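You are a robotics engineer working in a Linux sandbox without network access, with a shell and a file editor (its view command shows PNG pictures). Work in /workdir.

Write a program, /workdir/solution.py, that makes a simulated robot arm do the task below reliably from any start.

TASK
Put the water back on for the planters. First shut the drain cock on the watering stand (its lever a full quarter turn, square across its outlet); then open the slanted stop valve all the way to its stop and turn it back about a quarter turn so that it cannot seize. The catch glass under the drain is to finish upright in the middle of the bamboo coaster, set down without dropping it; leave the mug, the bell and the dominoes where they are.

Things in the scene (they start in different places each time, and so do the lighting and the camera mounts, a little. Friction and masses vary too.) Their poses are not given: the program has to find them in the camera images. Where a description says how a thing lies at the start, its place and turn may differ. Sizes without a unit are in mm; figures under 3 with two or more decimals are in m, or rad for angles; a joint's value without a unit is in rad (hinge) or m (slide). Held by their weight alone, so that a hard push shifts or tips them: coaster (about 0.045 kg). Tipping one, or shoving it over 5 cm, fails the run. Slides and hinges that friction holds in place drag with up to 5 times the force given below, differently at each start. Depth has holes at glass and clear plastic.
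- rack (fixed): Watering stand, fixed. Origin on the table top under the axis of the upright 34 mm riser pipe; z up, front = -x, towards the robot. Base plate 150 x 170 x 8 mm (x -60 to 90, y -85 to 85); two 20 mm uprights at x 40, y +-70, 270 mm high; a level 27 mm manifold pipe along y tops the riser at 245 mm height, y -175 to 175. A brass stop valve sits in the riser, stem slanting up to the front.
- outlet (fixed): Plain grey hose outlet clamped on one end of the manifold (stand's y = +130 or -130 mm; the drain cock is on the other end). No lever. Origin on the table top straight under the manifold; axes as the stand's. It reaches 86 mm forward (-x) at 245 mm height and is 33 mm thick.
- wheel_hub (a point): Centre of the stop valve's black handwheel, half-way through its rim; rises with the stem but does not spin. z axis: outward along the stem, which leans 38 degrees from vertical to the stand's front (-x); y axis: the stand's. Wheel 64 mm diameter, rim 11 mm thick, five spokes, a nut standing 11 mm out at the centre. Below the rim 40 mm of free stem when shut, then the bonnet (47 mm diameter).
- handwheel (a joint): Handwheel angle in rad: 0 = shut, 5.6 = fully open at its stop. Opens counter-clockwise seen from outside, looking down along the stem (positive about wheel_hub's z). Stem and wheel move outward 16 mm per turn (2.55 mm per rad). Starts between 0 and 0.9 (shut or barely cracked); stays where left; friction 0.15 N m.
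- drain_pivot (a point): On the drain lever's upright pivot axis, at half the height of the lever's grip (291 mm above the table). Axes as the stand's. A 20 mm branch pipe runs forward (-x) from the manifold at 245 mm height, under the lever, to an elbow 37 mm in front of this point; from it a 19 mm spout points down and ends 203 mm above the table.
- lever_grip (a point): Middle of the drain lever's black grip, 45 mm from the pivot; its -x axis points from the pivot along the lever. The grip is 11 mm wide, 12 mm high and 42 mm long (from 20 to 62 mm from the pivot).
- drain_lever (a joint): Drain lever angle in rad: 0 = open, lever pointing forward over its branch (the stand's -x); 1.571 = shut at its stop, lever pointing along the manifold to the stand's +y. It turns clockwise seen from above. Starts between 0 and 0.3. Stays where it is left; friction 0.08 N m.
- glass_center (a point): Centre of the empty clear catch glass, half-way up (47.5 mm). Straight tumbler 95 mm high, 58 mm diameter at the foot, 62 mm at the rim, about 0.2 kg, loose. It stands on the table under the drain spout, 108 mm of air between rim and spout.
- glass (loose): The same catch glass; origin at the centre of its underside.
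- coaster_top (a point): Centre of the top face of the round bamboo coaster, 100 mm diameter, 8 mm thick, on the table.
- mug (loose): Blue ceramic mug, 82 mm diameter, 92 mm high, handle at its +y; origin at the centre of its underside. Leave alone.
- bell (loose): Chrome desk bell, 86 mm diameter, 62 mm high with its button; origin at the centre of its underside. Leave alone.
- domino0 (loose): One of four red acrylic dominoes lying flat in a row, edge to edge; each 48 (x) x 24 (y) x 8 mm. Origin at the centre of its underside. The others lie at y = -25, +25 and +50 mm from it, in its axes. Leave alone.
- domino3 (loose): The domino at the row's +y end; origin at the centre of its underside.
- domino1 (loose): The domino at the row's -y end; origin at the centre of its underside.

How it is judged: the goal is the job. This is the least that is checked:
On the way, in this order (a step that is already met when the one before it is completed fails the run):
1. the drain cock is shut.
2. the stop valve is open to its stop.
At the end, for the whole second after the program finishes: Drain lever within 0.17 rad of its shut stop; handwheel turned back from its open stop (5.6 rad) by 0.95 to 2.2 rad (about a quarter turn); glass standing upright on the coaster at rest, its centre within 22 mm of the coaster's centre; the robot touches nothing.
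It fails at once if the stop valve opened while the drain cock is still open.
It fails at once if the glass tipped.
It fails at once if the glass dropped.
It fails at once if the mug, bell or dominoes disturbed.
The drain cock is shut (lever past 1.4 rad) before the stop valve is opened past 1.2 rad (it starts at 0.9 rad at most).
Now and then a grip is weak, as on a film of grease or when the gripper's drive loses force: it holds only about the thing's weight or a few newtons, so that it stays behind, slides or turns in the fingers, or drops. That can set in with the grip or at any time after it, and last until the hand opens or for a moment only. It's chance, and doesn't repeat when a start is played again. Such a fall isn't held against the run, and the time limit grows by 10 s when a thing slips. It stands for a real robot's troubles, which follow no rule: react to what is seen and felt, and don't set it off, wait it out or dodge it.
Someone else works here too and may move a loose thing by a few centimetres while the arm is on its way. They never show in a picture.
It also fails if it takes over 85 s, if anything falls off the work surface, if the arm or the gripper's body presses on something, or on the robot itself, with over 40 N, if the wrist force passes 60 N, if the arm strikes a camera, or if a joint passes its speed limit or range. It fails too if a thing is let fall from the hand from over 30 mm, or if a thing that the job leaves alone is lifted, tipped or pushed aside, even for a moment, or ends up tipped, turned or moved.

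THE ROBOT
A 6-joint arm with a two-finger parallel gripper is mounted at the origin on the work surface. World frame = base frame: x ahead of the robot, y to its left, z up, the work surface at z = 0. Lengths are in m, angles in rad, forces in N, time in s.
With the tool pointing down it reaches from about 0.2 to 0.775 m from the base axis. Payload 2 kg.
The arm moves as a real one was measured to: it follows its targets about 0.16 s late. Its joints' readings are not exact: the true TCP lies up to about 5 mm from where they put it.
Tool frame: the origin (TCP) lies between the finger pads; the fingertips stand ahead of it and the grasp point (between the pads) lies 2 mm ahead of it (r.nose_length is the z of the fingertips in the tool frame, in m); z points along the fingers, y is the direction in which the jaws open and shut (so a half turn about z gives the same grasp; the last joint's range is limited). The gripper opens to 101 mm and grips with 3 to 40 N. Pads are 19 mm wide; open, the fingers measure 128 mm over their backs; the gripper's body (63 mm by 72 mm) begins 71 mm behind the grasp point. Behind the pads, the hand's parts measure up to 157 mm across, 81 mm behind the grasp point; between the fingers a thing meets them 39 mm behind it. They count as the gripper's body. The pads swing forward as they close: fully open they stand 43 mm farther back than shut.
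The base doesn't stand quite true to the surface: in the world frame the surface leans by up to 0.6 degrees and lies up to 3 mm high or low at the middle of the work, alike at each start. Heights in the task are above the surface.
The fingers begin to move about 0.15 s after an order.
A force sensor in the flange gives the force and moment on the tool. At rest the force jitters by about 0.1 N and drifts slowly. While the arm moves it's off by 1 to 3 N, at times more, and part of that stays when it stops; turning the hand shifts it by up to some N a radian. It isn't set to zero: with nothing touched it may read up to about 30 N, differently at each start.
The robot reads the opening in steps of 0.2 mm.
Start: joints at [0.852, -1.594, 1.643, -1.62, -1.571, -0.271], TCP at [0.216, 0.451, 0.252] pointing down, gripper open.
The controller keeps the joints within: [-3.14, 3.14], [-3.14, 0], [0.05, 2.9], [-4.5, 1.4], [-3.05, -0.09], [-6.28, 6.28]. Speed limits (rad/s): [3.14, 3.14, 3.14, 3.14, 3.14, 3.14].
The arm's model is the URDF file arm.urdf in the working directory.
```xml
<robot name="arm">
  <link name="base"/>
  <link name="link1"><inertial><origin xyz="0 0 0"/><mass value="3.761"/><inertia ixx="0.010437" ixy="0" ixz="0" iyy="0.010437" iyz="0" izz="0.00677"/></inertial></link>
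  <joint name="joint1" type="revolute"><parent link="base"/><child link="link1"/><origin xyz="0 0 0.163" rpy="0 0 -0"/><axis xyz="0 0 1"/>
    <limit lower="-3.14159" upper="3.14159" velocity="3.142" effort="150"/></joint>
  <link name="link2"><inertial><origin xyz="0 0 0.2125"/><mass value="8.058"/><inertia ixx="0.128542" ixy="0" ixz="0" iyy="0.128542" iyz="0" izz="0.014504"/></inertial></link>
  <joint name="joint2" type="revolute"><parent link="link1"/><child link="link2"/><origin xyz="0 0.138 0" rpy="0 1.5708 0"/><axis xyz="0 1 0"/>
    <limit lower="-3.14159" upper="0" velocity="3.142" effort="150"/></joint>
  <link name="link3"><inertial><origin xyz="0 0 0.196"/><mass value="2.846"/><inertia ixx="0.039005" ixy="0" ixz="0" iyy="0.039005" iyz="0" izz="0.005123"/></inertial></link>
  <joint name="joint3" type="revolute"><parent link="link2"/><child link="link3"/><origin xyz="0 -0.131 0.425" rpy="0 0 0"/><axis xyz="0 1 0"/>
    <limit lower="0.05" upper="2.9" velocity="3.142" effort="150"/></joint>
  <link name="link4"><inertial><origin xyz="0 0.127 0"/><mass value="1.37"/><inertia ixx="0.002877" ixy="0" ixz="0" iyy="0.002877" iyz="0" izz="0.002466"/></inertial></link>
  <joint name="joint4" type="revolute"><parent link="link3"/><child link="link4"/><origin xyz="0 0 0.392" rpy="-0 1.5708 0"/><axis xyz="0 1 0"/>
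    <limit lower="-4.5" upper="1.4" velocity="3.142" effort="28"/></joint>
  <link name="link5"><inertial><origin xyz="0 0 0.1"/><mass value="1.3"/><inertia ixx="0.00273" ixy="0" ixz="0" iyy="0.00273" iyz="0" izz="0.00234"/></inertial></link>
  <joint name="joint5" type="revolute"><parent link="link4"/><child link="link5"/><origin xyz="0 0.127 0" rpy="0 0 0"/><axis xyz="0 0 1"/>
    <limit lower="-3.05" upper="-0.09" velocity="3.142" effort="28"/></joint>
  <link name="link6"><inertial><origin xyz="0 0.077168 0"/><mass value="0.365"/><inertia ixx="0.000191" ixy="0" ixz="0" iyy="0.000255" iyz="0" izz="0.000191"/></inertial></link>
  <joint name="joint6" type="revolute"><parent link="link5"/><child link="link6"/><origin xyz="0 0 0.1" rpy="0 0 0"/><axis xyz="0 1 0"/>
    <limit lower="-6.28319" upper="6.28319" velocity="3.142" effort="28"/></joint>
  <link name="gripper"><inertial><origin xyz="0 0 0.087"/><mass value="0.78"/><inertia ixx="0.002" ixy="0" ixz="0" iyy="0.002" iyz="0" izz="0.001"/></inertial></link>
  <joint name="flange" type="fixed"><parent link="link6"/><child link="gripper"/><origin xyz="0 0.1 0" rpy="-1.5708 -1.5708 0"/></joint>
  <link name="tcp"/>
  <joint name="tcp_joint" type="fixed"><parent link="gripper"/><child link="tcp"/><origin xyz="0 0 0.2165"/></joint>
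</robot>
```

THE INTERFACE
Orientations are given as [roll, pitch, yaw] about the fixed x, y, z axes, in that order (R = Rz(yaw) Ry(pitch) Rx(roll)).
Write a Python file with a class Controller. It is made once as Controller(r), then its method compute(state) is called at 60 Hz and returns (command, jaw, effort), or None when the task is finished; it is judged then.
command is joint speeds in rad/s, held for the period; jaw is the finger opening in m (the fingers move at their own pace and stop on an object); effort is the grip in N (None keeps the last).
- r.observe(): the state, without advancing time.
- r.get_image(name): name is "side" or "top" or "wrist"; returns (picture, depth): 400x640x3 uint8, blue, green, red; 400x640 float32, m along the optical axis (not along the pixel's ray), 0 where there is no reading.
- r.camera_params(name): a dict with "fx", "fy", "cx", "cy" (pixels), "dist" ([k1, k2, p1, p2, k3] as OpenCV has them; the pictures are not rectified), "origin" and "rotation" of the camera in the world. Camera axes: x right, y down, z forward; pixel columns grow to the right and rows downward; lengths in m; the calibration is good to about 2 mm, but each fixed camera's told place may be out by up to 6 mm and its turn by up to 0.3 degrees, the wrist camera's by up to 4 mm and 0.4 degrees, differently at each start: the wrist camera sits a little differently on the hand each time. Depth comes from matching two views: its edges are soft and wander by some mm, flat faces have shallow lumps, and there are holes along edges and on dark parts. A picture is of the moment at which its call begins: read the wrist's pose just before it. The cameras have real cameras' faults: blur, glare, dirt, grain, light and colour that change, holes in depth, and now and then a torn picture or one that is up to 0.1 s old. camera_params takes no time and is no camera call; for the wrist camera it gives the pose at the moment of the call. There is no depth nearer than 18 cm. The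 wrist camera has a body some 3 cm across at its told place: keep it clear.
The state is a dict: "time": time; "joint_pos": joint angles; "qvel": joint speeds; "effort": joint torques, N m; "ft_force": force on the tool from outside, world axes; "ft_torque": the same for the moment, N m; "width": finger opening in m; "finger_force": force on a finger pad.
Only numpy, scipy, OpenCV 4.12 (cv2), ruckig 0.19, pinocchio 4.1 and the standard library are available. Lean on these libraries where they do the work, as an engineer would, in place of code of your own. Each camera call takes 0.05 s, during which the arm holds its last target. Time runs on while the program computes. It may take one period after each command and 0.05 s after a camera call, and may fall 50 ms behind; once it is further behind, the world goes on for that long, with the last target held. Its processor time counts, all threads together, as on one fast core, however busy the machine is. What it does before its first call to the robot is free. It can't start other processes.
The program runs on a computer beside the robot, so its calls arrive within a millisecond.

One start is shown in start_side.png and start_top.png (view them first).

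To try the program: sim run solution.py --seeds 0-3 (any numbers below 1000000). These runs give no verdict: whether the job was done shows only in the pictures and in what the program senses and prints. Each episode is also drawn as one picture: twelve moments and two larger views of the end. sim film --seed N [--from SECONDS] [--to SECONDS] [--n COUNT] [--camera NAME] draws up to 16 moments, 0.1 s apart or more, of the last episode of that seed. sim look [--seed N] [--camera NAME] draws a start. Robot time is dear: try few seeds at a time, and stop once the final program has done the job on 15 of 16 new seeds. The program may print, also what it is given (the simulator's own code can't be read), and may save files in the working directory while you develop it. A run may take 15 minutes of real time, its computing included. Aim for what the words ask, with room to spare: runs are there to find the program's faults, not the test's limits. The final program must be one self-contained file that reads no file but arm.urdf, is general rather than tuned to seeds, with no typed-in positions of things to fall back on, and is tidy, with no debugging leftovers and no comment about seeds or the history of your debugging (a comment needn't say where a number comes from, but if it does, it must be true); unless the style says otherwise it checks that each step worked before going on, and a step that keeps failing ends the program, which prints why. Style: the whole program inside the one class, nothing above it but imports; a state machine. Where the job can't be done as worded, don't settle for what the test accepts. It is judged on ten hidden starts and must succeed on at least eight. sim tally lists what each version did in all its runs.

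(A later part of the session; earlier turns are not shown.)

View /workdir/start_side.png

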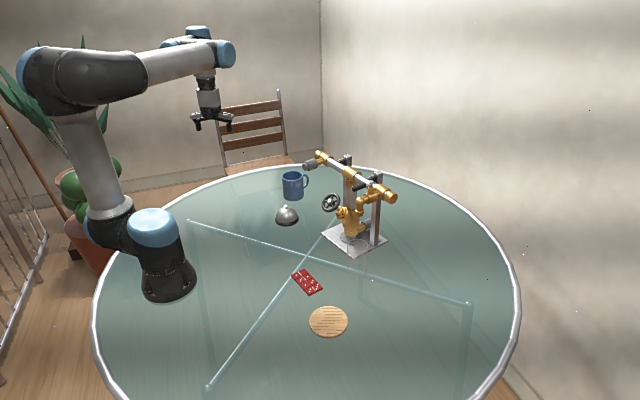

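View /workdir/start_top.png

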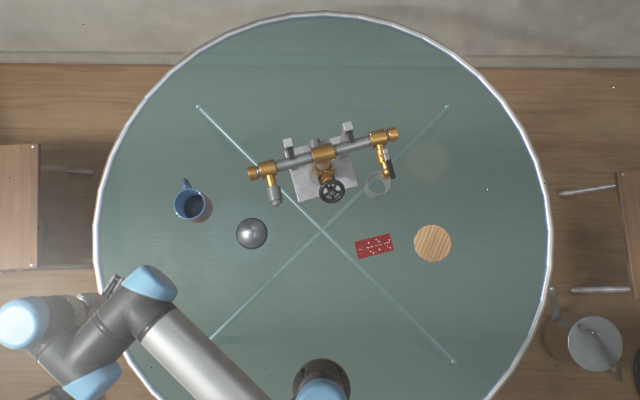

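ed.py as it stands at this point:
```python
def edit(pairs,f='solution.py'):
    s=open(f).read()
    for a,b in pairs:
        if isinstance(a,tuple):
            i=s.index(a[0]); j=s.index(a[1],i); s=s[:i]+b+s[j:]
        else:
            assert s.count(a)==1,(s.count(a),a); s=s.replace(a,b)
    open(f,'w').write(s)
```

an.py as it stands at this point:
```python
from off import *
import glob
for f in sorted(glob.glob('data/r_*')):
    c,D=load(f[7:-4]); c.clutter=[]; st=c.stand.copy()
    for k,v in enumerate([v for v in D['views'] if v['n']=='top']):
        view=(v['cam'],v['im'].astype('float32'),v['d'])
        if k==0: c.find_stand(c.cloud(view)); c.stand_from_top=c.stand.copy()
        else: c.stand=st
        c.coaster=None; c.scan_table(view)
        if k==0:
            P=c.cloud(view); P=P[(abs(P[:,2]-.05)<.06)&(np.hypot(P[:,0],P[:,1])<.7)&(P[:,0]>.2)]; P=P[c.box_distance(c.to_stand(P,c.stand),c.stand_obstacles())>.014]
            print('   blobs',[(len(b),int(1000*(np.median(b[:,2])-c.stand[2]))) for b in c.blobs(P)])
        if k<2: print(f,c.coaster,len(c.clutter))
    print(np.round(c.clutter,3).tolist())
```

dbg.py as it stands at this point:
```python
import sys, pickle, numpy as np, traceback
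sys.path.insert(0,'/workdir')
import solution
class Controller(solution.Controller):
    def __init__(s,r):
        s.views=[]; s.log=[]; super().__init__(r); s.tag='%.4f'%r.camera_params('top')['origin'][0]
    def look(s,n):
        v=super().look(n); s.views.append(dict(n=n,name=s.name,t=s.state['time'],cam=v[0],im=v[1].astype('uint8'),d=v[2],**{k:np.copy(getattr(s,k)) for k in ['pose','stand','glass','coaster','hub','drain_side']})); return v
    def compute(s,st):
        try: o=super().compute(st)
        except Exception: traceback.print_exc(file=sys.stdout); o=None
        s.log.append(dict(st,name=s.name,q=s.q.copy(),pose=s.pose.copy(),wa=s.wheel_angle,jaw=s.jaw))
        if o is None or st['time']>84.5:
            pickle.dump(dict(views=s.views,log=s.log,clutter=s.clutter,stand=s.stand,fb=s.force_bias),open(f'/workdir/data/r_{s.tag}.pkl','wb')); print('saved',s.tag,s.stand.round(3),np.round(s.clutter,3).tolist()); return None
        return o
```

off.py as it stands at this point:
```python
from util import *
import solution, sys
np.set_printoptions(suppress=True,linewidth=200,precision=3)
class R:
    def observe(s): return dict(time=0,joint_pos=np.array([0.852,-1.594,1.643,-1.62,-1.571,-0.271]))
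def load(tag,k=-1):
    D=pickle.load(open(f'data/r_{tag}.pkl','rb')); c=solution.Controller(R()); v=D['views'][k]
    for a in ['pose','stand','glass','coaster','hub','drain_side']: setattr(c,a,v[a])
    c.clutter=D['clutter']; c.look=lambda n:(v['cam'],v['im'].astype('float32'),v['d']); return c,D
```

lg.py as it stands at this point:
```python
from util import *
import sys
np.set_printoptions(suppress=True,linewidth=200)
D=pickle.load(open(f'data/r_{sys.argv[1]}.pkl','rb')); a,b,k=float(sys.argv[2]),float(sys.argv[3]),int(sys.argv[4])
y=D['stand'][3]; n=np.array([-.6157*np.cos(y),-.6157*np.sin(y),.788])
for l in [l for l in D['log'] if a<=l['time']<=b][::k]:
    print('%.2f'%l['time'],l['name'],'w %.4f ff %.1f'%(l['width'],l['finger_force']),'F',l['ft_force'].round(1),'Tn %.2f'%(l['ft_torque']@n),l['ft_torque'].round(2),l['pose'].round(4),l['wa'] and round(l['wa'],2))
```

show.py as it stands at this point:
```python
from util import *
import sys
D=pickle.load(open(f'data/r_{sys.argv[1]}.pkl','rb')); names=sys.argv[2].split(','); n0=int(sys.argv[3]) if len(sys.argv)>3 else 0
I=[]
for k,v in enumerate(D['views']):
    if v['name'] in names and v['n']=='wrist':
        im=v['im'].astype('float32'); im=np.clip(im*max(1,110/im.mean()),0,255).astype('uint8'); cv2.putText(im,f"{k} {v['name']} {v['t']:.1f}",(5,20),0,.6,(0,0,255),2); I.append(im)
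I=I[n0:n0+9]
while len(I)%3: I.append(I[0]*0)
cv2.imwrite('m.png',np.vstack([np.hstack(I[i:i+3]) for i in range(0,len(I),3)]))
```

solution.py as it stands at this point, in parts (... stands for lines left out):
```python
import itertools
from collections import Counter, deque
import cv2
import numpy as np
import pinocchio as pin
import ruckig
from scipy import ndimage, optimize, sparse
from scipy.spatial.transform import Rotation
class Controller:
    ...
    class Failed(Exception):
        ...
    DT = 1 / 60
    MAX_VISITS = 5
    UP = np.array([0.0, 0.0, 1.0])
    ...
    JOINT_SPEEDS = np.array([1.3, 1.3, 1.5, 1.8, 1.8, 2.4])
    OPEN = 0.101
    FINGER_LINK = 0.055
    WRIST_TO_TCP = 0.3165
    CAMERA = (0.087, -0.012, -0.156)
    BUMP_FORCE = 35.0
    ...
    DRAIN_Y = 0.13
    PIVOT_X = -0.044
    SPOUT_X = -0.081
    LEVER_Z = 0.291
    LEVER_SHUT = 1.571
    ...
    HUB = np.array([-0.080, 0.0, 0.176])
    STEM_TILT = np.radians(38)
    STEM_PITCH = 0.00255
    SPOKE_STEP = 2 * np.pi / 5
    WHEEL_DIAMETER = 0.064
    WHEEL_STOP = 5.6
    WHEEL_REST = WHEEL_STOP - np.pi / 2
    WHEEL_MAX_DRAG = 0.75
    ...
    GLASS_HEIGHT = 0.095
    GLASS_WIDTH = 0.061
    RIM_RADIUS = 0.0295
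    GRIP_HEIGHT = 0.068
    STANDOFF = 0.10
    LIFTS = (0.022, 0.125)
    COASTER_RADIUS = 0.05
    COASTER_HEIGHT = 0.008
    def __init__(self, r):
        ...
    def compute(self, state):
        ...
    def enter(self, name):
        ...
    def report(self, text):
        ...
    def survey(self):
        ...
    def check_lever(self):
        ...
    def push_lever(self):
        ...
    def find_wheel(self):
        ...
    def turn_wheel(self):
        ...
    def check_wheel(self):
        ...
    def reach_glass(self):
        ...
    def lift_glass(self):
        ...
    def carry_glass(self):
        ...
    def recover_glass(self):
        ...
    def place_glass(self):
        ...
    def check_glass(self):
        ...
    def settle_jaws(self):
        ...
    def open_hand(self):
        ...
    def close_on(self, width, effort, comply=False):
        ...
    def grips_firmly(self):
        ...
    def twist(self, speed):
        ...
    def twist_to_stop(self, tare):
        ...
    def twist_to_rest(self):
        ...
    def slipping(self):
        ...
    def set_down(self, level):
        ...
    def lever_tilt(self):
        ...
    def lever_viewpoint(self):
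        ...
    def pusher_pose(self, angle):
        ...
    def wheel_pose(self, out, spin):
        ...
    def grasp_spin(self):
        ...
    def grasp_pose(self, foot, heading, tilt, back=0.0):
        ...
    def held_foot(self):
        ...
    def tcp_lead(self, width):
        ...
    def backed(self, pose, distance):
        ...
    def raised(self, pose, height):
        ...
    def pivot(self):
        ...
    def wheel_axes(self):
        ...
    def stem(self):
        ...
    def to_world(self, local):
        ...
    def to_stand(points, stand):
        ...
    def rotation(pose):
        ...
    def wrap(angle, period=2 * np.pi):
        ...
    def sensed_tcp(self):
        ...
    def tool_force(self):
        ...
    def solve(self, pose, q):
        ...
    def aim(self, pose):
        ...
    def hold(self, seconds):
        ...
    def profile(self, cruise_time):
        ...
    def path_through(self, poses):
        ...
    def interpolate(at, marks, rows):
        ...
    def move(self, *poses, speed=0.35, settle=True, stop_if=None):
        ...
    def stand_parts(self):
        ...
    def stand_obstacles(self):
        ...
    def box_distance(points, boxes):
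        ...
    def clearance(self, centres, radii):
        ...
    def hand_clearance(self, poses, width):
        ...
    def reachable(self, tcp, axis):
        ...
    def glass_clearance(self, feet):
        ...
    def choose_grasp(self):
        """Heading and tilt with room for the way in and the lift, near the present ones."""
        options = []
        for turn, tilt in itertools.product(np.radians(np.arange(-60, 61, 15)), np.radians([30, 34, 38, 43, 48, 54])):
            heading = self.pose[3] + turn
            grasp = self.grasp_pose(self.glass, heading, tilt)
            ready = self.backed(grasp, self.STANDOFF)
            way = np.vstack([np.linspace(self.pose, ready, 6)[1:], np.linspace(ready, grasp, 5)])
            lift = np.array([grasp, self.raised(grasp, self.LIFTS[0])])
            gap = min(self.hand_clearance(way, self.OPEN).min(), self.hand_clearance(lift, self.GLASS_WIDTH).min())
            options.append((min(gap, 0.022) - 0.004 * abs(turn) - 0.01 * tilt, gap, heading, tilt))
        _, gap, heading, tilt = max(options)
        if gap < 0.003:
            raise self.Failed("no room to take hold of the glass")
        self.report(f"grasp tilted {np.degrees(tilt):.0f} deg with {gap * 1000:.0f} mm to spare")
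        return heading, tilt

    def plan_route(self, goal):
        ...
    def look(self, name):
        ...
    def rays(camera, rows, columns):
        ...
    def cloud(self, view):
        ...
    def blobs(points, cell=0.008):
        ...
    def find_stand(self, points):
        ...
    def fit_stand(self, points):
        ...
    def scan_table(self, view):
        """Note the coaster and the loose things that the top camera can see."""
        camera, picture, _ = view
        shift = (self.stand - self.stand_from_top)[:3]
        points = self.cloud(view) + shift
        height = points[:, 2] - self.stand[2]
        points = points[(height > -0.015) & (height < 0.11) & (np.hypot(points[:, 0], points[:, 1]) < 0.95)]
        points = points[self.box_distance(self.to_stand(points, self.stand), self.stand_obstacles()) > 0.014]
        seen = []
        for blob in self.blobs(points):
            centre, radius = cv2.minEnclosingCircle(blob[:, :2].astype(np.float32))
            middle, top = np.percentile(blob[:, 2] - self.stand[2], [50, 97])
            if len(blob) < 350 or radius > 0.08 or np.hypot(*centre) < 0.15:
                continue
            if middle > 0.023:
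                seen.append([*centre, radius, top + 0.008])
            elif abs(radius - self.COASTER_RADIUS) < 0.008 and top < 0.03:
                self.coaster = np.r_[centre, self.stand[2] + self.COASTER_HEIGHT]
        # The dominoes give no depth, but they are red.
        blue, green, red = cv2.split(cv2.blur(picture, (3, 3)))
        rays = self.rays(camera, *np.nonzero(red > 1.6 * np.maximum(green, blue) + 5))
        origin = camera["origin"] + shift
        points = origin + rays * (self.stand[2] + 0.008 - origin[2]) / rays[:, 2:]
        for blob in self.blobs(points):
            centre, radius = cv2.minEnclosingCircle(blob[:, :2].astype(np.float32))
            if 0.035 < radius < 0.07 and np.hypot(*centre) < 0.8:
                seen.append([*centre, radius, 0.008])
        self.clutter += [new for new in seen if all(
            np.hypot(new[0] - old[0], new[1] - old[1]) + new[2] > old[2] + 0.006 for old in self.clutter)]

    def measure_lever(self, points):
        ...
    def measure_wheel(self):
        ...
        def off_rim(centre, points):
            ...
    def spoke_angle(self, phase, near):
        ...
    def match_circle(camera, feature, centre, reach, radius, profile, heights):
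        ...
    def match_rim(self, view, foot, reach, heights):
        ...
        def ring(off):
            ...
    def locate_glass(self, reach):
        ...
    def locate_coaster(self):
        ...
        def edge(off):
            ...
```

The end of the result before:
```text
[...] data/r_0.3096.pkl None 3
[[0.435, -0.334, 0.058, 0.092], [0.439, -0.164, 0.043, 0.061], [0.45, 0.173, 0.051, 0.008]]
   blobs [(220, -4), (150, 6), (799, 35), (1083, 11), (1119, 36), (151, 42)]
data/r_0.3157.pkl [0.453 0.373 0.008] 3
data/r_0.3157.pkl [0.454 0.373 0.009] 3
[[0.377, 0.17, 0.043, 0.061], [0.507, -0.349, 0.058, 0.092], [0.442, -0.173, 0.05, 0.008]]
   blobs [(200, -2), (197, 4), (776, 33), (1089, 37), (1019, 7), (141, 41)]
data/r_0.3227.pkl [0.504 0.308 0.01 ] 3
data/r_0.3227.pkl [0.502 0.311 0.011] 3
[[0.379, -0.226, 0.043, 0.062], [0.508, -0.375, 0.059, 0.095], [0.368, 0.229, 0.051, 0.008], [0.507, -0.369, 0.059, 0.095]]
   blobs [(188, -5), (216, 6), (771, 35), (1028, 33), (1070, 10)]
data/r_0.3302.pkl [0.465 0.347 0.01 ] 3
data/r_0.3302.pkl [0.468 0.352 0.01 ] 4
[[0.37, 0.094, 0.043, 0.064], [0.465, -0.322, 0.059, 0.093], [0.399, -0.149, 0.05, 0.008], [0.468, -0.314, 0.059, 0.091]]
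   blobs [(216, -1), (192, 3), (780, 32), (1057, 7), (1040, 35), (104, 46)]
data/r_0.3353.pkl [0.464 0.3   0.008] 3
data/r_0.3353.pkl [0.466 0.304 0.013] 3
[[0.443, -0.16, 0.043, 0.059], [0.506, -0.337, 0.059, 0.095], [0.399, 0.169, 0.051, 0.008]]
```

```bash
cd /workdir; python3 - <<'E'
from ed import edit
edit([("middle, top = np.percentile(blob[:, 2] - self.stand[2], [50, 97])","bulk, top = np.percentile(blob[:, 2] - self.stand[2], [70, 97])"),("if middle > 0.023","if bulk > 0.026"),("len(blob) < 350","len(blob) < 300")])
E
python3 an.py | grep -c "None"; sim run dbg.py --seeds 5 | cut -c1-220;  sim run dbg.py --seeds 9-14 | grep -v -e "rim matches 0.[12]" -e "grasp tilted" | cut -c1-220
```

```text
1
seed 5: ran (42.06 s, 0.11 s of it while the program computed)
  peaks (forces smoothed over 0.04 s; joint_speed as a share of its limit): {'wrist_N': 28.28, 'joint_speed': 0.76}
  printed:
      2.7 s check_lever: lever at 0.06 rad
      8.9 s push_lever: drag 5.5 N, ended with 13.9 N at 1.69 rad
     10.8 s check_lever: lever at 1.57 rad
     15.5 s find_wheel: wheel at 0.71 rad
     17.6 s turn_wheel: gripped 62.9 mm with 41 N
     21.7 s turn_wheel: stop felt at 5.60 rad
     25.2 s check_wheel: wheel at 4.03 rad (4.05 by the stem's rise)
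     27.1 s check_wheel: grasp tilted 38 deg with 23 mm to spare
     28.5 s reach_glass: rim matches 0.21 at [ 0.516  0.065 -0.001]
     28.5 s reach_glass: grasp tilted 38 deg with 26 mm to spare
     29.1 s reach_glass: rim matches 0.21 at [ 0.516  0.065 -0.001]
     30.3 s reach_glass: rim matches 0.20 at [ 0.521  0.066 -0.003]
     32.3 s lift_glass: gripped 60.7 mm with 41 N
     33.6 s lift_glass: carrying 2.0 N
     33.6 s carry_glass: route of 13 steps with 30 mm to spare
     36.6 s carry_glass: coaster matches 0.62 at [0.588 0.326 0.007]
     36.6 s carry_glass: coaster 6 mm from the glass
     38.8 s place_glass: set down with 5.0 N
     40.5 s check_glass: coaster matches 0.57 at [0.588 0.327 0.007]
     40.5 s check_glass: rim matches 0.23 at [0.59  0.329 0.009]
     40.5 s check_glass: glass stands 2 mm from the coaster's centre
    saved 0.3082 [ 0.602 -0.065 -0.001  0.004] [[0.36, 0.188, 0.043, 0.065], [0.47, -0.322, 0.058, 0.094], [0.418, -0.115, 0.049, 0.008]]
seed 5 drawn, picture: /workdir/pics/film_18_5.png
1 run
seed 9: ran (49.07 s, 0.13 s of it while the program computed)
  peaks (forces smoothed over 0.04 s; joint_speed as a share of its limit): {'wrist_N': 25.89, 'joint_speed': 0.76}; upsets: ['coaster was moved 22 mm at 27.8 s']
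  printed:
      3.0 s check_lever: lever at 0.22 rad
      8.7 s push_lever: drag 10.4 N, ended with 19.1 N at 1.65 rad
     10.6 s check_lever: lever at 1.57 rad
     15.3 s find_wheel: wheel at 0.56 rad
     17.4 s turn_wheel: gripped 62.9 mm with 41 N
     21.6 s turn_wheel: stop felt at 5.61 rad
     25.1 s check_wheel: wheel at 4.05 rad (4.04 by the stem's rise)
     32.3 s lift_glass: gripped 59.8 mm with 5 N
     32.3 s recover_glass: letting go for a new grip
     33.5 s recover_glass: set down with 1.0 N
     39.1 s lift_glass: gripped 59.0 mm with 40 N
     40.4 s lift_glass: carrying 1.9 N
     40.4 s carry_glass: route of 6 steps with 46 mm to spare
     42.2 s carry_glass: coaster matches 0.69 at [ 0.496 -0.299  0.009]
     42.2 s carry_glass: coaster 26 mm from the glass
     42.2 s carry_glass: route of 1 steps with 145 mm to spare
     43.1 s carry_glass: coaster matches 0.84 at [ 0.493 -0.3    0.009]
     43.1 s carry_glass: coaster 3 mm from the glass
     45.7 s place_glass: set down with 6.5 N
     47.4 s check_glass: coaster matches 0.76 at [ 0.491 -0.301  0.009]
     47.4 s check_glass: glass stands 6 mm from the coaster's centre
    saved 0.3086 [ 0.597 -0.008  0.001  0.294] [[0.434, 0.159, 0.043, 0.063], [0.508, 0.358, 0.059, 0.099], [0.38, -0.097, 0.051, 0.008], [0.429, 0.162, 0.043, 0.063], [0.501, 0.362, 0.059, 0.098]]
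seed 10: ran (42.78 s, 0.23 s of it while the program computed)
  peaks (forces smoothed over 0.04 s; joint_speed as a share of its limit): {'wrist_N': 19.94, 'joint_speed': 0.76}
  printed:
      2.9 s check_lever: lever at 0.09 rad
      8.3 s push_lever: drag 15.9 N, ended with 24.0 N at 1.56 rad
     10.2 s check_lever: lever at 1.57 rad
     14.7 s find_wheel: wheel at 0.69 rad
     16.6 s turn_wheel: gripped 62.9 mm with 41 N
     20.8 s turn_wheel: stop felt at 5.61 rad
     24.2 s check_wheel: wheel at 4.04 rad (4.03 by the stem's rise)
     31.1 s lift_glass: gripped 61.2 mm with 37 N
     32.5 s lift_glass: carrying 1.9 N
     32.5 s carry_glass: route of 18 steps with 32 mm to spare
     35.9 s recover_glass: letting go for a new grip
     36.7 s recover_glass: set down with 5.3 N
     38.5 s reach_glass: rim matches 0.05 at [0.529 0.206 0.005]
     39.2 s reach_glass: rim matches 0.05 at [0.528 0.207 0.005]
     39.9 s reach_glass: rim matches 0.05 at [0.53  0.206 0.003]
     40.6 s reach_glass: rim matches 0.06 at [0.53  0.206 0.003]
     41.4 s reach_glass: giving up: still no success after 5 tries
    saved 0.3350 [ 0.649 -0.022 -0.001 -0.512] [[0.391, -0.148, 0.043, 0.06], [0.467, -0.34, 0.059, 0.087], [0.399, 0.161, 0.051, 0.008]]
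seed 11: ran (41.1 s, 0.15 s of it while the program computed)
  peaks (forces smoothed over 0.04 s; joint_speed as a share of its limit): {'wrist_N': 26.93, 'joint_speed': 0.76}
  printed:
      2.9 s check_lever: lever at 0.10 rad
      8.3 s push_lever: drag 17.6 N, ended with 25.0 N at 1.56 rad
     10.2 s check_lever: lever at 1.56 rad
     14.9 s find_wheel: wheel at 0.18 rad
     17.0 s turn_wheel: gripped 62.9 mm with 41 N
     21.5 s turn_wheel: stop felt at 5.61 rad
     25.0 s check_wheel: wheel at 4.04 rad (4.01 by the stem's rise)
     31.9 s lift_glass: gripped 61.2 mm with 36 N
     33.2 s lift_glass: carrying 2.1 N
     33.2 s carry_glass: route of 7 steps with 39 mm to spare
     35.2 s carry_glass: coaster matches 0.74 at [ 0.429 -0.332  0.007]
     35.2 s carry_glass: coaster 6 mm from the glass
     37.7 s place_glass: set down with 6.9 N
     39.4 s check_glass: coaster matches 0.68 at [ 0.427 -0.333  0.007]
     39.4 s check_glass: glass stands 3 mm from the coaster's centre
    saved 0.3051 [ 0.516 -0.075 -0.001 -0.105] [[0.367, 0.141, 0.043, 0.061], [0.508, 0.319, 0.059, 0.101], [0.357, -0.069, 0.047, 0.008], [0.378, 0.145, 0.043, 0.064], [0.52, 0.324, 0.058, 0.1], [0.373, -0.051, 0.036, 0
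seed 12: ran (43.4 s, 0.2 s of it while the program computed)
  peaks (forces smoothed over 0.04 s; joint_speed as a share of its limit): {'wrist_N': 19.82, 'joint_speed': 0.76}
  printed:
      2.5 s check_lever: lever at 0.06 rad
      8.6 s push_lever: drag 8.2 N, ended with 16.3 N at 1.65 rad
     10.5 s check_lever: lever at 1.57 rad
     14.9 s find_wheel: wheel at 0.28 rad
     17.0 s turn_wheel: gripped 62.6 mm with 41 N
     21.4 s turn_wheel: stop felt at 5.60 rad
     24.8 s check_wheel: wheel at 4.04 rad (4.04 by the stem's rise)
     31.9 s lift_glass: gripped 59.8 mm with 41 N
     33.2 s lift_glass: carrying 2.5 N
     33.2 s carry_glass: route of 17 steps with 37 mm to spare
     37.0 s carry_glass: coaster matches 0.88 at [ 0.428 -0.29   0.012]
     37.0 s carry_glass: coaster 8 mm from the glass
     39.9 s place_glass: set down with 6.2 N
     41.7 s check_glass: coaster matches 0.76 at [ 0.424 -0.289  0.012]
     41.7 s check_glass: glass stands 2 mm from the coaster's centre
    saved 0.3178 [ 0.533  0.171  0.004 -0.035] [[0.373, 0.114, 0.042, 0.063], [0.459, 0.331, 0.042, 0.097], [0.37, -0.139, 0.051, 0.008]]
seed 13: ran (42.79 s, 0.11 s of it while the program computed)
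  peaks (forces smoothed over 0.04 s; joint_speed as a share of its limit): {'wrist_N': 19.03, 'joint_speed': 0.76}; upsets: ['coaster was moved 32 mm at 27.3 s']
  printed:
      2.6 s check_lever: lever at 0.20 rad
      8.2 s push_lever: drag 13.8 N, ended with 22.3 N at 1.64 rad
     10.2 s check_lever: lever at 1.61 rad
     14.8 s find_wheel: wheel at 0.41 rad
     16.9 s turn_wheel: gripped 62.6 mm with 42 N
     21.2 s turn_wheel: stop felt at 5.62 rad
     24.7 s check_wheel: wheel at 4.04 rad (4.03 by the stem's rise)
     31.9 s lift_glass: gripped 60.7 mm with 42 N
     33.2 s lift_glass: carrying 2.4 N
     33.2 s carry_glass: route of 11 steps with 30 mm to spare
     36.0 s carry_glass: coaster matches 0.74 at [0.323 0.311 0.012]
     36.0 s carry_glass: coaster 30 mm from the glass
     36.0 s carry_glass: route of 1 steps with 123 mm to spare
     37.0 s carry_glass: coaster matches 0.69 at [0.317 0.31  0.012]
     37.0 s carry_glass: coaster 6 mm from the glass
     39.4 s place_glass: set down with 5.1 N
     41.2 s check_glass: coaster matches 0.57 at [0.314 0.311 0.012]
     41.2 s check_glass: glass stands 6 mm from the coaster's centre
    saved 0.3325 [ 0.614  0.067  0.004 -0.025] [[0.438, 0.148, 0.043, 0.06], [0.518, -0.343, 0.059, 0.091], [0.428, -0.144, 0.05, 0.008], [0.51, -0.341, 0.059, 0.092]]
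seed 14: ran (46.06 s, 0.23 s of it while the program computed)
  peaks (forces smoothed over 0.04 s; joint_speed as a share of its limit): {'wrist_N': 24.95, 'joint_speed': 0.76}
  printed:
      2.9 s check_lever: lever at 0.05 rad
      8.4 s push_lever: drag 3.9 N, ended with 12.4 N at 1.58 rad
     10.3 s check_lever: lever at 1.55 rad
     15.1 s find_wheel: wheel at 0.16 rad
     17.2 s turn_wheel: gripped 62.9 mm with 40 N
     21.7 s turn_wheel: stop felt at 5.61 rad
     25.1 s check_wheel: wheel at 4.04 rad (4.03 by the stem's rise)
     32.2 s lift_glass: gripped 61.4 mm with 37 N
     33.5 s lift_glass: carrying 2.6 N
     33.5 s carry_glass: route of 31 steps with 34 mm to spare
     40.3 s carry_glass: coaster matches 0.77 at [ 0.566 -0.304  0.009]
     40.3 s carry_glass: coaster 2 mm from the glass
     42.7 s place_glass: set down with 6.4 N
     44.4 s check_glass: coaster matches 0.69 at [ 0.566 -0.305  0.009]
     44.4 s check_glass: glass stands 3 mm from the coaster's centre
    saved 0.3294 [ 0.606 -0.123  0.001  0.294] [[0.4, -0.178, 0.043, 0.06], [0.444, 0.312, 0.059, 0.096], [0.385, 0.186, 0.05, 0.008]]
seed 9 drawn, picture: /workdir/pics/film_24_9.png
seed 10 drawn, picture: /workdir/pics/film_24_10.png
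seed 11 drawn, picture: /workdir/pics/film_24_11.png
seed 12 drawn, picture: /workdir/pics/film_24_12.png
seed 13 drawn, picture: /workdir/pics/film_24_13.png
seed 14 drawn, picture: /workdir/pics/film_24_14.png
6 run
```

```bash
cd /workdir; sim film --seed 10 --from 35.2 --to 37.6 --n 16 --camera wrist; cat > an2.py <<'E'
from off import *
c,D=load(sys.argv[1]); a,b=map(float,sys.argv[2:4])
for l in [l for l in D['log'] if a<l['time']<b][::int(sys.argv[4])]:
    c.state=l; print('%.2f'%l['time'],l['name'],l['width'],round(l['finger_force'],1),l['ft_force'].round(1),l['ft_torque']@c.sensed_tcp()[1],l['pose'][:4],c.sensed_tcp()[0])
E
python3 an2.py 0.3350 35.1 37.1 2; python3 lg.py 0.3051 5.5 8.6 6 | cut -c1-130;  python3 show.py 0.3350 reach_glass; ls -t pics | head -2
```

View /workdir/pics/film_24_10.png

```text
picture: /workdir/pics/part_0_10.png
35.12 carry_glass 0.061184 36.7 [1.9 4.5 3.1] [ 0.005  1.38  -0.076] [ 0.541  0.175  0.081 -0.512] [0.541 0.153 0.081]
35.15 carry_glass 0.061184 36.7 [2.  5.1 3.5] [-0.009  1.351 -0.082] [ 0.541  0.179  0.081 -0.512] [0.541 0.157 0.081]
35.18 carry_glass 0.061184 36.7 [2.1 4.8 4.7] [-0.027  1.364 -0.048] [ 0.54   0.183  0.081 -0.512] [0.541 0.161 0.081]
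35.22 carry_glass 0.061184 36.7 [2.5 5.6 3.9] [-0.007  1.377 -0.061] [ 0.54   0.188  0.081 -0.512] [0.541 0.166 0.081]
35.25 carry_glass 0.061184 36.7 [2.6 6.  3.4] [-0.012  1.372 -0.084] [ 0.539  0.192  0.081 -0.512] [0.541 0.17  0.081]
35.28 carry_glass 0.061184 36.7 [2.9 5.2 2.7] [-0.026  1.371 -0.066] [ 0.538  0.196  0.081 -0.512] [0.541 0.174 0.081]
35.32 carry_glass 0.061184 36.7 [2.9 6.1 2.3] [-0.002  1.356 -0.098] [ 0.537  0.2    0.081 -0.512] [0.541 0.179 0.081]
35.35 carry_glass 0.061184 36.7 [3.7 6.9 3.3] [-0.001  1.364 -0.095] [ 0.535  0.204  0.081 -0.512] [0.54  0.183 0.081]
35.38 carry_glass 0.061184 36.7 [3.7 6.8 2.8] [-0.048  1.342 -0.078] [ 0.533  0.208  0.081 -0.512] [0.539 0.187 0.081]
35.42 carry_glass 0.061184 36.7 [2.9 5.9 3. ] [-0.054  1.34  -0.068] [ 0.53   0.212  0.081 -0.512] [0.538 0.191 0.081]
35.45 carry_glass 0.061184 36.7 [3.6 5.1 3.2] [-0.06   1.367 -0.053] [ 0.528  0.215  0.081 -0.512] [0.537 0.195 0.081]
35.48 carry_glass 0.061184 36.7 [4.5 6.1 3. ] [-0.033  1.366 -0.061] [ 0.525  0.218  0.081 -0.512] [0.536 0.199 0.081]
35.52 carry_glass 0.061184 36.7 [4.3 6.5 2.9] [-0.036  1.37  -0.065] [ 0.522  0.222  0.081 -0.512] [0.534 0.203 0.081]
35.55 carry_glass 0.061184 36.7 [3.7 5.7 3.8] [-0.028  1.379 -0.057] [ 0.519  0.225  0.081 -0.512] [0.532 0.207 0.081]
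35.58 carry_glass 0.061184 36.7 [4.  5.1 2.9] [-0.025  1.365 -0.073] [ 0.516  0.228  0.081 -0.512] [0.53  0.211 0.081]
35.62 carry_glass 0.061184 36.7 [3.2 5.1 3.3] [-0.019  1.379 -0.056] [ 0.513  0.231  0.081 -0.512] [0.527 0.214 0.081]
35.65 carry_glass 0.061184 36.7 [3.7 6.3 3.6] [-0.015  1.384 -0.064] [ 0.51   0.235  0.081 -0.512] [0.524 0.218 0.081]
35.68 carry_glass 0.061184 36.7 [3.5 6.4 3.7] [-0.     1.384 -0.082] [ 0.508  0.238  0.081 -0.512] [0.522 0.221 0.081]
35.72 carry_glass 0.061184 36.7 [2.2 6.3 4.2] [-0.005  1.39  -0.061] [ 0.505  0.241  0.081 -0.512] [0.519 0.224 0.081]
35.75 carry_glass 0.061184 36.7 [2.5 5.9 2.6] [-0.007  1.363 -0.087] [ 0.502  0.244  0.081 -0.512] [0.516 0.228 0.081]
35.78 carry_glass 0.059033 51.3 [ 4.2 10.1 -3.8] [-0.925  2.276 -0.041] [ 0.506  0.24   0.081 -0.512] [0.513 0.231 0.081]
35.82 carry_glass 0.059033 50.8 [3.2 6.3 3.4] [-0.14   1.52  -0.057] [ 0.51   0.235  0.081 -0.512] [0.511 0.234 0.081]
35.85 carry_glass 0.059033 50.7 [1.4 6.7 2.4] [-0.184  1.758 -0.041] [ 0.515  0.23   0.081 -0.512] [0.509 0.237 0.081]
35.88 recover_glass 0.059033 50.7 [1.8 7.3 3.4] [-0.164  1.734 -0.058] [ 0.515  0.23   0.081 -0.512] [0.508 0.237 0.081]
35.92 recover_glass 0.059033 50.8 [2.5 6.8 3. ] [-0.082  1.525 -0.084] [ 0.515  0.23   0.081 -0.512] [0.509 0.237 0.081]
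35.95 recover_glass 0.059033 50.8 [3.2 5.8 3.4] [-0.01   1.349 -0.088] [ 0.515  0.23   0.081 -0.512] [0.51  0.235 0.081]
35.98 recover_glass 0.059033 50.8 [3.  5.9 3.6] [ 0.023  1.298 -0.096] [ 0.515  0.23   0.081 -0.512] [0.511 0.234 0.081]
36.02 recover_glass 0.059033 50.8 [3.5 5.7 3.4] [ 0.049  1.33  -0.074] [ 0.515  0.23   0.081 -0.512] [0.512 0.233 0.081]
36.05 recover_glass 0.059033 50.8 [3.5 5.8 3.7] [ 0.024  1.329 -0.076] [ 0.515  0.23   0.081 -0.512] [0.513 0.232 0.081]
36.08 recover_glass 0.059033 50.8 [3.5 6.6 3.8] [ 0.022  1.334 -0.091] [ 0.515  0.23   0.081 -0.512] [0.513 0.231 0.081]
36.12 recover_glass 0.059033 50.8 [3.4 6.1 4. ] [ 0.005  1.336 -0.078] [ 0.515  0.23   0.081 -0.512] [0.514 0.231 0.081]
36.15 recover_glass 0.059033 50.8 [2.7 6.3 4.3] [-0.009  1.328 -0.088] [ 0.515  0.23   0.08  -0.512] [0.514 0.23  0.081]
36.18 recover_glass 0.059033 50.8 [3.1 6.8 4.4] [ 0.005  1.348 -0.091] [ 0.515  0.23   0.08  -0.512] [0.514 0.23  0.081]
36.22 recover_glass 0.059033 50.8 [2.8 6.6 4.1] [-0.01   1.344 -0.089] [ 0.515  0.23   0.08  -0.512] [0.514 0.23  0.081]
36.25 recover_glass 0.059033 50.8 [2.4 6.3 3.7] [-0.009  1.358 -0.084] [ 0.515  0.23   0.079 -0.512] [0.514 0.23  0.081]
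36.28 recover_glass 0.059033 50.8 [2.3 6.3 3.8] [-0.016  1.352 -0.074] [ 0.515  0.23   0.079 -0.512] [0.514 0.23  0.08 ]
36.32 recover_glass 0.059033 50.8 [2.7 6.2 4.6] [-0.027  1.362 -0.071] [ 0.515  0.23   0.079 -0.512] [0.514 0.23  0.08 ]
36.35 recover_glass 0.059033 50.8 [2.6 6.  4.1] [-0.035  1.348 -0.07 ] [ 0.515  0.23   0.078 -0.512] [0.514 0.23  0.08 ]
36.38 recover_glass 0.059033 50.8 [3.  6.2 4. ] [-0.024  1.361 -0.066] [ 0.515  0.23   0.078 -0.512] [0.514 0.23  0.079]
36.42 recover_glass 0.059033 50.8 [3.3 5.6 4.1] [-0.029  1.377 -0.055] [ 0.515  0.23   0.078 -0.512] [0.514 0.23  0.079]
36.45 recover_glass 0.059033 50.8 [2.7 5.  3.6] [-0.024  1.373 -0.05 ] [ 0.515  0.23   0.077 -0.512] [0.514 0.23  0.079]
36.48 recover_glass 0.059033 50.8 [2.7 5.9 3.6] [-0.028  1.376 -0.063] [ 0.515  0.23   0.077 -0.512] [0.514 0.23  0.078]
36.52 recover_glass 0.059033 50.8 [2.5 6.  3.9] [-0.04   1.356 -0.076] [ 0.515  0.23   0.077 -0.512] [0.514 0.23  0.078]
36.55 recover_glass 0.059033 50.8 [2.5 6.1 4. ] [-0.025  1.354 -0.082] [ 0.515  0.23   0.076 -0.512] [0.514 0.23  0.078]
36.58 recover_glass 0.059033 50.8 [2.3 6.2 3.8] [-0.033  1.359 -0.081] [ 0.515  0.23   0.076 -0.512] [0.514 0.23  0.077]
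36.62 recover_glass 0.059033 50.8 [2.9 6.2 4. ] [-0.019  1.363 -0.076] [ 0.515  0.23   0.076 -0.512] [0.514 0.23  0.077]
36.65 recover_glass 0.059033 50.8 [3.  5.5 3.9] [-0.028  1.369 -0.067] [ 0.515  0.23   0.075 -0.512] [0.514 0.23  0.077]
36.68 recover_glass 0.059033 50.8 [2.9 5.5 4.2] [-0.029  1.366 -0.064] [ 0.515  0.23   0.075 -0.512] [0.514 0.23  0.076]
36.72 recover_glass 0.059033 50.9 [2.5 5.  7.4] [ 0.171  0.807 -0.063] [ 0.515  0.23   0.075 -0.512] [0.514 0.23  0.076]
36.75 recover_glass 0.059033 51.0 [2.7 5.2 9.4] [ 0.234  0.579 -0.054] [ 0.515  0.23   0.076 -0.512] [0.515 0.23  0.076]
36.78 recover_glass 0.059033 51.1 [ 2.2  5.3 11.5] [ 0.284  0.305 -0.057] [ 0.515  0.23   0.076 -0.512] [0.515 0.23  0.076]
36.82 recover_glass 0.059033 51.1 [ 2.1  5.4 11.1] [ 0.216  0.408 -0.05 ] [ 0.515  0.23   0.076 -0.512] [0.515 0.23  0.076]
36.85 recover_glass 0.059033 51.1 [ 2.   5.2 10.7] [ 0.254  0.497 -0.057] [ 0.515  0.23   0.076 -0.512] [0.515 0.23  0.076]
36.88 recover_glass 0.059033 51.1 [ 1.9  5.4 10.5] [ 0.214  0.537 -0.053] [ 0.515  0.23   0.076 -0.512] [0.515 0.23  0.076]
36.92 recover_glass 0.060228000000000004 0.1 [2.1 6.6 5.5] [-0.041  1.193 -0.076] [ 0.515  0.23   0.076 -0.512] [0.515 0.23  0.076]
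36.95 recover_glass 0.064052 0.4 [2.7 5.5 5.9] [ 0.189  1.064 -0.061] [ 0.515  0.23   0.076 -0.512] [0.515 0.23  0.076]
36.98 recover_glass 0.06811500000000001 0.0 [2.8 6.4 6.2] [ 0.001  1.039 -0.078] [ 0.515  0.23   0.076 -0.512] [0.515 0.23  0.076]
37.02 recover_glass 0.07241700000000001 0.0 [2.9 6.3 6.5] [ 0.008  1.032 -0.073] [ 0.515  0.23   0.076 -0.512] [0.515 0.23  0.076]
37.05 recover_glass 0.07671900000000001 0.0 [2.9 6.4 6.5] [ 0.012  1.037 -0.075] [ 0.515  0.23   0.076 -0.512] [0.515 0.23  0.076]
37.08 recover_glass 0.080782 0.0 [3.1 6.1 6.2] [ 0.012  1.019 -0.064] [ 0.515  0.23   0.076 -0.512] [0.515 0.23  0.076]
5.50 push_lever w -0.0000 ff 0.0 F [-4.   4.8 -2.5] Tn -0.01 [-0.02 -0.01 -0.03] [ 0.4128 -0.2175  0.2926 -0.1036  0.     -1.724 ]
5.60 push_lever w -0.0000 ff 0.0 F [-4.1  4.6 -2.4] Tn -0.00 [-0.02 -0.01 -0.02] [ 0.4127 -0.2172  0.2926 -0.1036  0.     -1.7174]
5.70 push_lever w -0.0000 ff 0.0 F [-4.   3.9 -2.7] Tn 0.00 [-0.03 -0.   -0.02] [ 0.412  -0.2152  0.2926 -0.1036  0.     -1.674 ] 
5.80 push_lever w -0.0000 ff 0.0 F [-3.7  3.7 -2.9] Tn 0.01 [-0.04 -0.01 -0.02] [ 0.411  -0.2112  0.2926 -0.1036  0.     -1.5907] 
5.90 push_lever w -0.0000 ff 0.0 F [-3.1  4.9 -2.1] Tn 0.02 [-0.04  0.   -0.01] [ 0.4101 -0.2064  0.2926 -0.1036  0.     -1.4907] 
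6.00 push_lever w 0.0000 ff 5.2 F [-3.  -6.4 -5.6] Tn 2.08 [-3.57 -0.08 -0.14] [ 0.4097 -0.2014  0.2926 -0.1036  0.     -1.3907] N
6.10 push_lever w 0.0000 ff 5.2 F [-4.  -7.2 -4.8] Tn 2.04 [-3.56 -0.13 -0.17] [ 0.4098 -0.1965  0.2926 -0.1036  0.     -1.2907] N
6.20 push_lever w 0.0000 ff 5.1 F [-3.3 -6.4 -5.3] Tn 2.07 [-3.64 -0.18 -0.18] [ 0.4105 -0.1916  0.2926 -0.1036  0.     -1.1907] N
6.30 push_lever w 0.0000 ff 5.0 F [-2.2 -7.7 -6.2] Tn 2.16 [-3.8  -0.27 -0.19] [ 0.4116 -0.1868  0.2926 -0.1036  0.     -1.0907] N
6.40 push_lever w 0.0002 ff 4.8 F [-1.8 -8.  -5.4] Tn 2.28 [-4.04 -0.38 -0.21] [ 0.4131 -0.1821  0.2926 -0.1036  0.     -0.9907] N
6.50 push_lever w 0.0002 ff 4.7 F [-3.3 -8.1 -6.2] Tn 2.43 [-4.33 -0.41 -0.24] [ 0.4152 -0.1776  0.2926 -0.1036  0.     -0.8907] N
6.60 push_lever w 0.0002 ff 4.7 F [-3.4 -7.9 -4.2] Tn 2.46 [-4.31  0.   -0.23] [ 0.4176 -0.1734  0.2926 -0.1036  0.     -0.7907] N
6.70 push_lever w 0.0002 ff 4.6 F [-3.9 -8.3 -5.7] Tn 2.48 [-4.31  0.37 -0.24] [ 0.4205 -0.1694  0.2926 -0.1036  0.     -0.6907] N
6.80 push_lever w 0.0002 ff 4.6 F [-4.8 -9.1 -4.4] Tn 2.53 [-4.38  0.65 -0.24] [ 0.4238 -0.1657  0.2926 -0.1036  0.     -0.5907] N
6.90 push_lever w 0.0002 ff 4.5 F [-5.1 -9.5 -1.5] Tn 2.50 [-4.26  1.04 -0.23] [ 0.4274 -0.1623  0.2926 -0.1036  0.     -0.4907] N
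7.00 push_lever w 0.0002 ff 4.6 F [-7.7 -7.6 -1. ] Tn 2.36 [-3.99  1.53 -0.23] [ 0.4313 -0.1594  0.2926 -0.1036  0.     -0.391 ] N
7.10 push_lever w 0.0002 ff 4.5 F [-9.5 -8.3 -1.1] Tn 2.27 [-3.8   1.87 -0.23] [ 0.4348 -0.1572  0.2926 -0.1036  0.     -0.3086] N
7.20 push_lever w 0.0002 ff 4.5 F [-9.2 -7.1 -1.1] Tn 2.17 [-3.6   2.14 -0.23] [ 0.4374 -0.1558  0.2926 -0.1036  0.     -0.248 ] N
7.30 push_lever w 0.0002 ff 4.4 F [-10.5  -7.1  -0.9] Tn 2.06 [-3.39  2.39 -0.22] [ 0.4394 -0.1549  0.2926 -0.1036  0.     -0.2034
7.40 push_lever w 0.0002 ff 4.4 F [-10.8  -5.8  -0.5] Tn 1.96 [-3.2   2.54 -0.21] [ 0.4409 -0.1543  0.2926 -0.1036  0.     -0.1707
7.50 push_lever w 0.0002 ff 4.3 F [-11.2  -5.2  -0.5] Tn 1.91 [-3.11  2.63 -0.21] [ 0.442  -0.1539  0.2926 -0.1036  0.     -0.1466
7.60 push_lever w 0.0002 ff 4.3 F [-11.1  -5.9  -0.7] Tn 1.85 [-3.01  2.71 -0.2 ] [ 0.4429 -0.1536  0.2926 -0.1036  0.     -0.1288
7.70 push_lever w 0.0002 ff 4.3 F [-11.4  -5.    0.2] Tn 1.84 [-2.98  2.75 -0.21] [ 0.4436 -0.1533  0.2926 -0.1036  0.     -0.1128
7.80 push_lever w 0.0002 ff 4.3 F [-10.8  -5.6  -0.5] Tn 1.81 [-2.92  2.79 -0.2 ] [ 0.4444 -0.1531  0.2926 -0.1036  0.     -0.0968
7.90 push_lever w 0.0002 ff 4.3 F [-12.1  -4.9  -0.2] Tn 1.76 [-2.85  2.86 -0.21] [ 0.4451 -0.1529  0.2926 -0.1036  0.     -0.0808
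8.00 push_lever w 0.0002 ff 4.3 F [-12.1  -4.7   0.2] Tn 1.71 [-2.75  2.88 -0.21] [ 0.4459 -0.1526  0.2926 -0.1036  0.     -0.0648
8.10 push_lever w 0.0002 ff 4.3 F [-11.2  -4.2   0.2] Tn 1.68 [-2.68  2.93 -0.19] [ 0.4466 -0.1524  0.2926 -0.1036  0.     -0.0488
8.20 push_lever w 0.0002 ff 5.9 F [-14.7  -4.8   0.6] Tn 1.78 [-2.78  4.02 -0.22] [ 0.4474 -0.1523  0.2926 -0.1036  0.     -0.0328
8.30 push_lever w 0.0002 ff 8.0 F [-19.1  -5.4   2.5] Tn 1.83 [-2.76  5.33 -0.25] [ 0.4482 -0.1521  0.2926 -0.1036  0.     -0.0168
8.40 push_lever w 0.0002 ff 10.0 F [-23.6  -4.5   3.5] Tn 1.86 [-2.69  6.59 -0.28] [ 0.4479 -0.1522  0.2926 -0.1036  0.     -0.022
8.50 push_lever w 0.0002 ff 10.0 F [-23.4  -4.3   3.4] Tn 1.80 [-2.62  6.61 -0.29] [ 0.4446 -0.1534  0.2926 -0.1036  0.     -0.093
8.60 push_lever w 0.0002 ff 3.8 F [-10.5  -3.9  -0.5] Tn 1.42 [-2.29  2.57 -0.18] [ 0.4397 -0.1551  0.2926 -0.1036  0.     -0.2002
part_0_10.png
film_24_14.png
```

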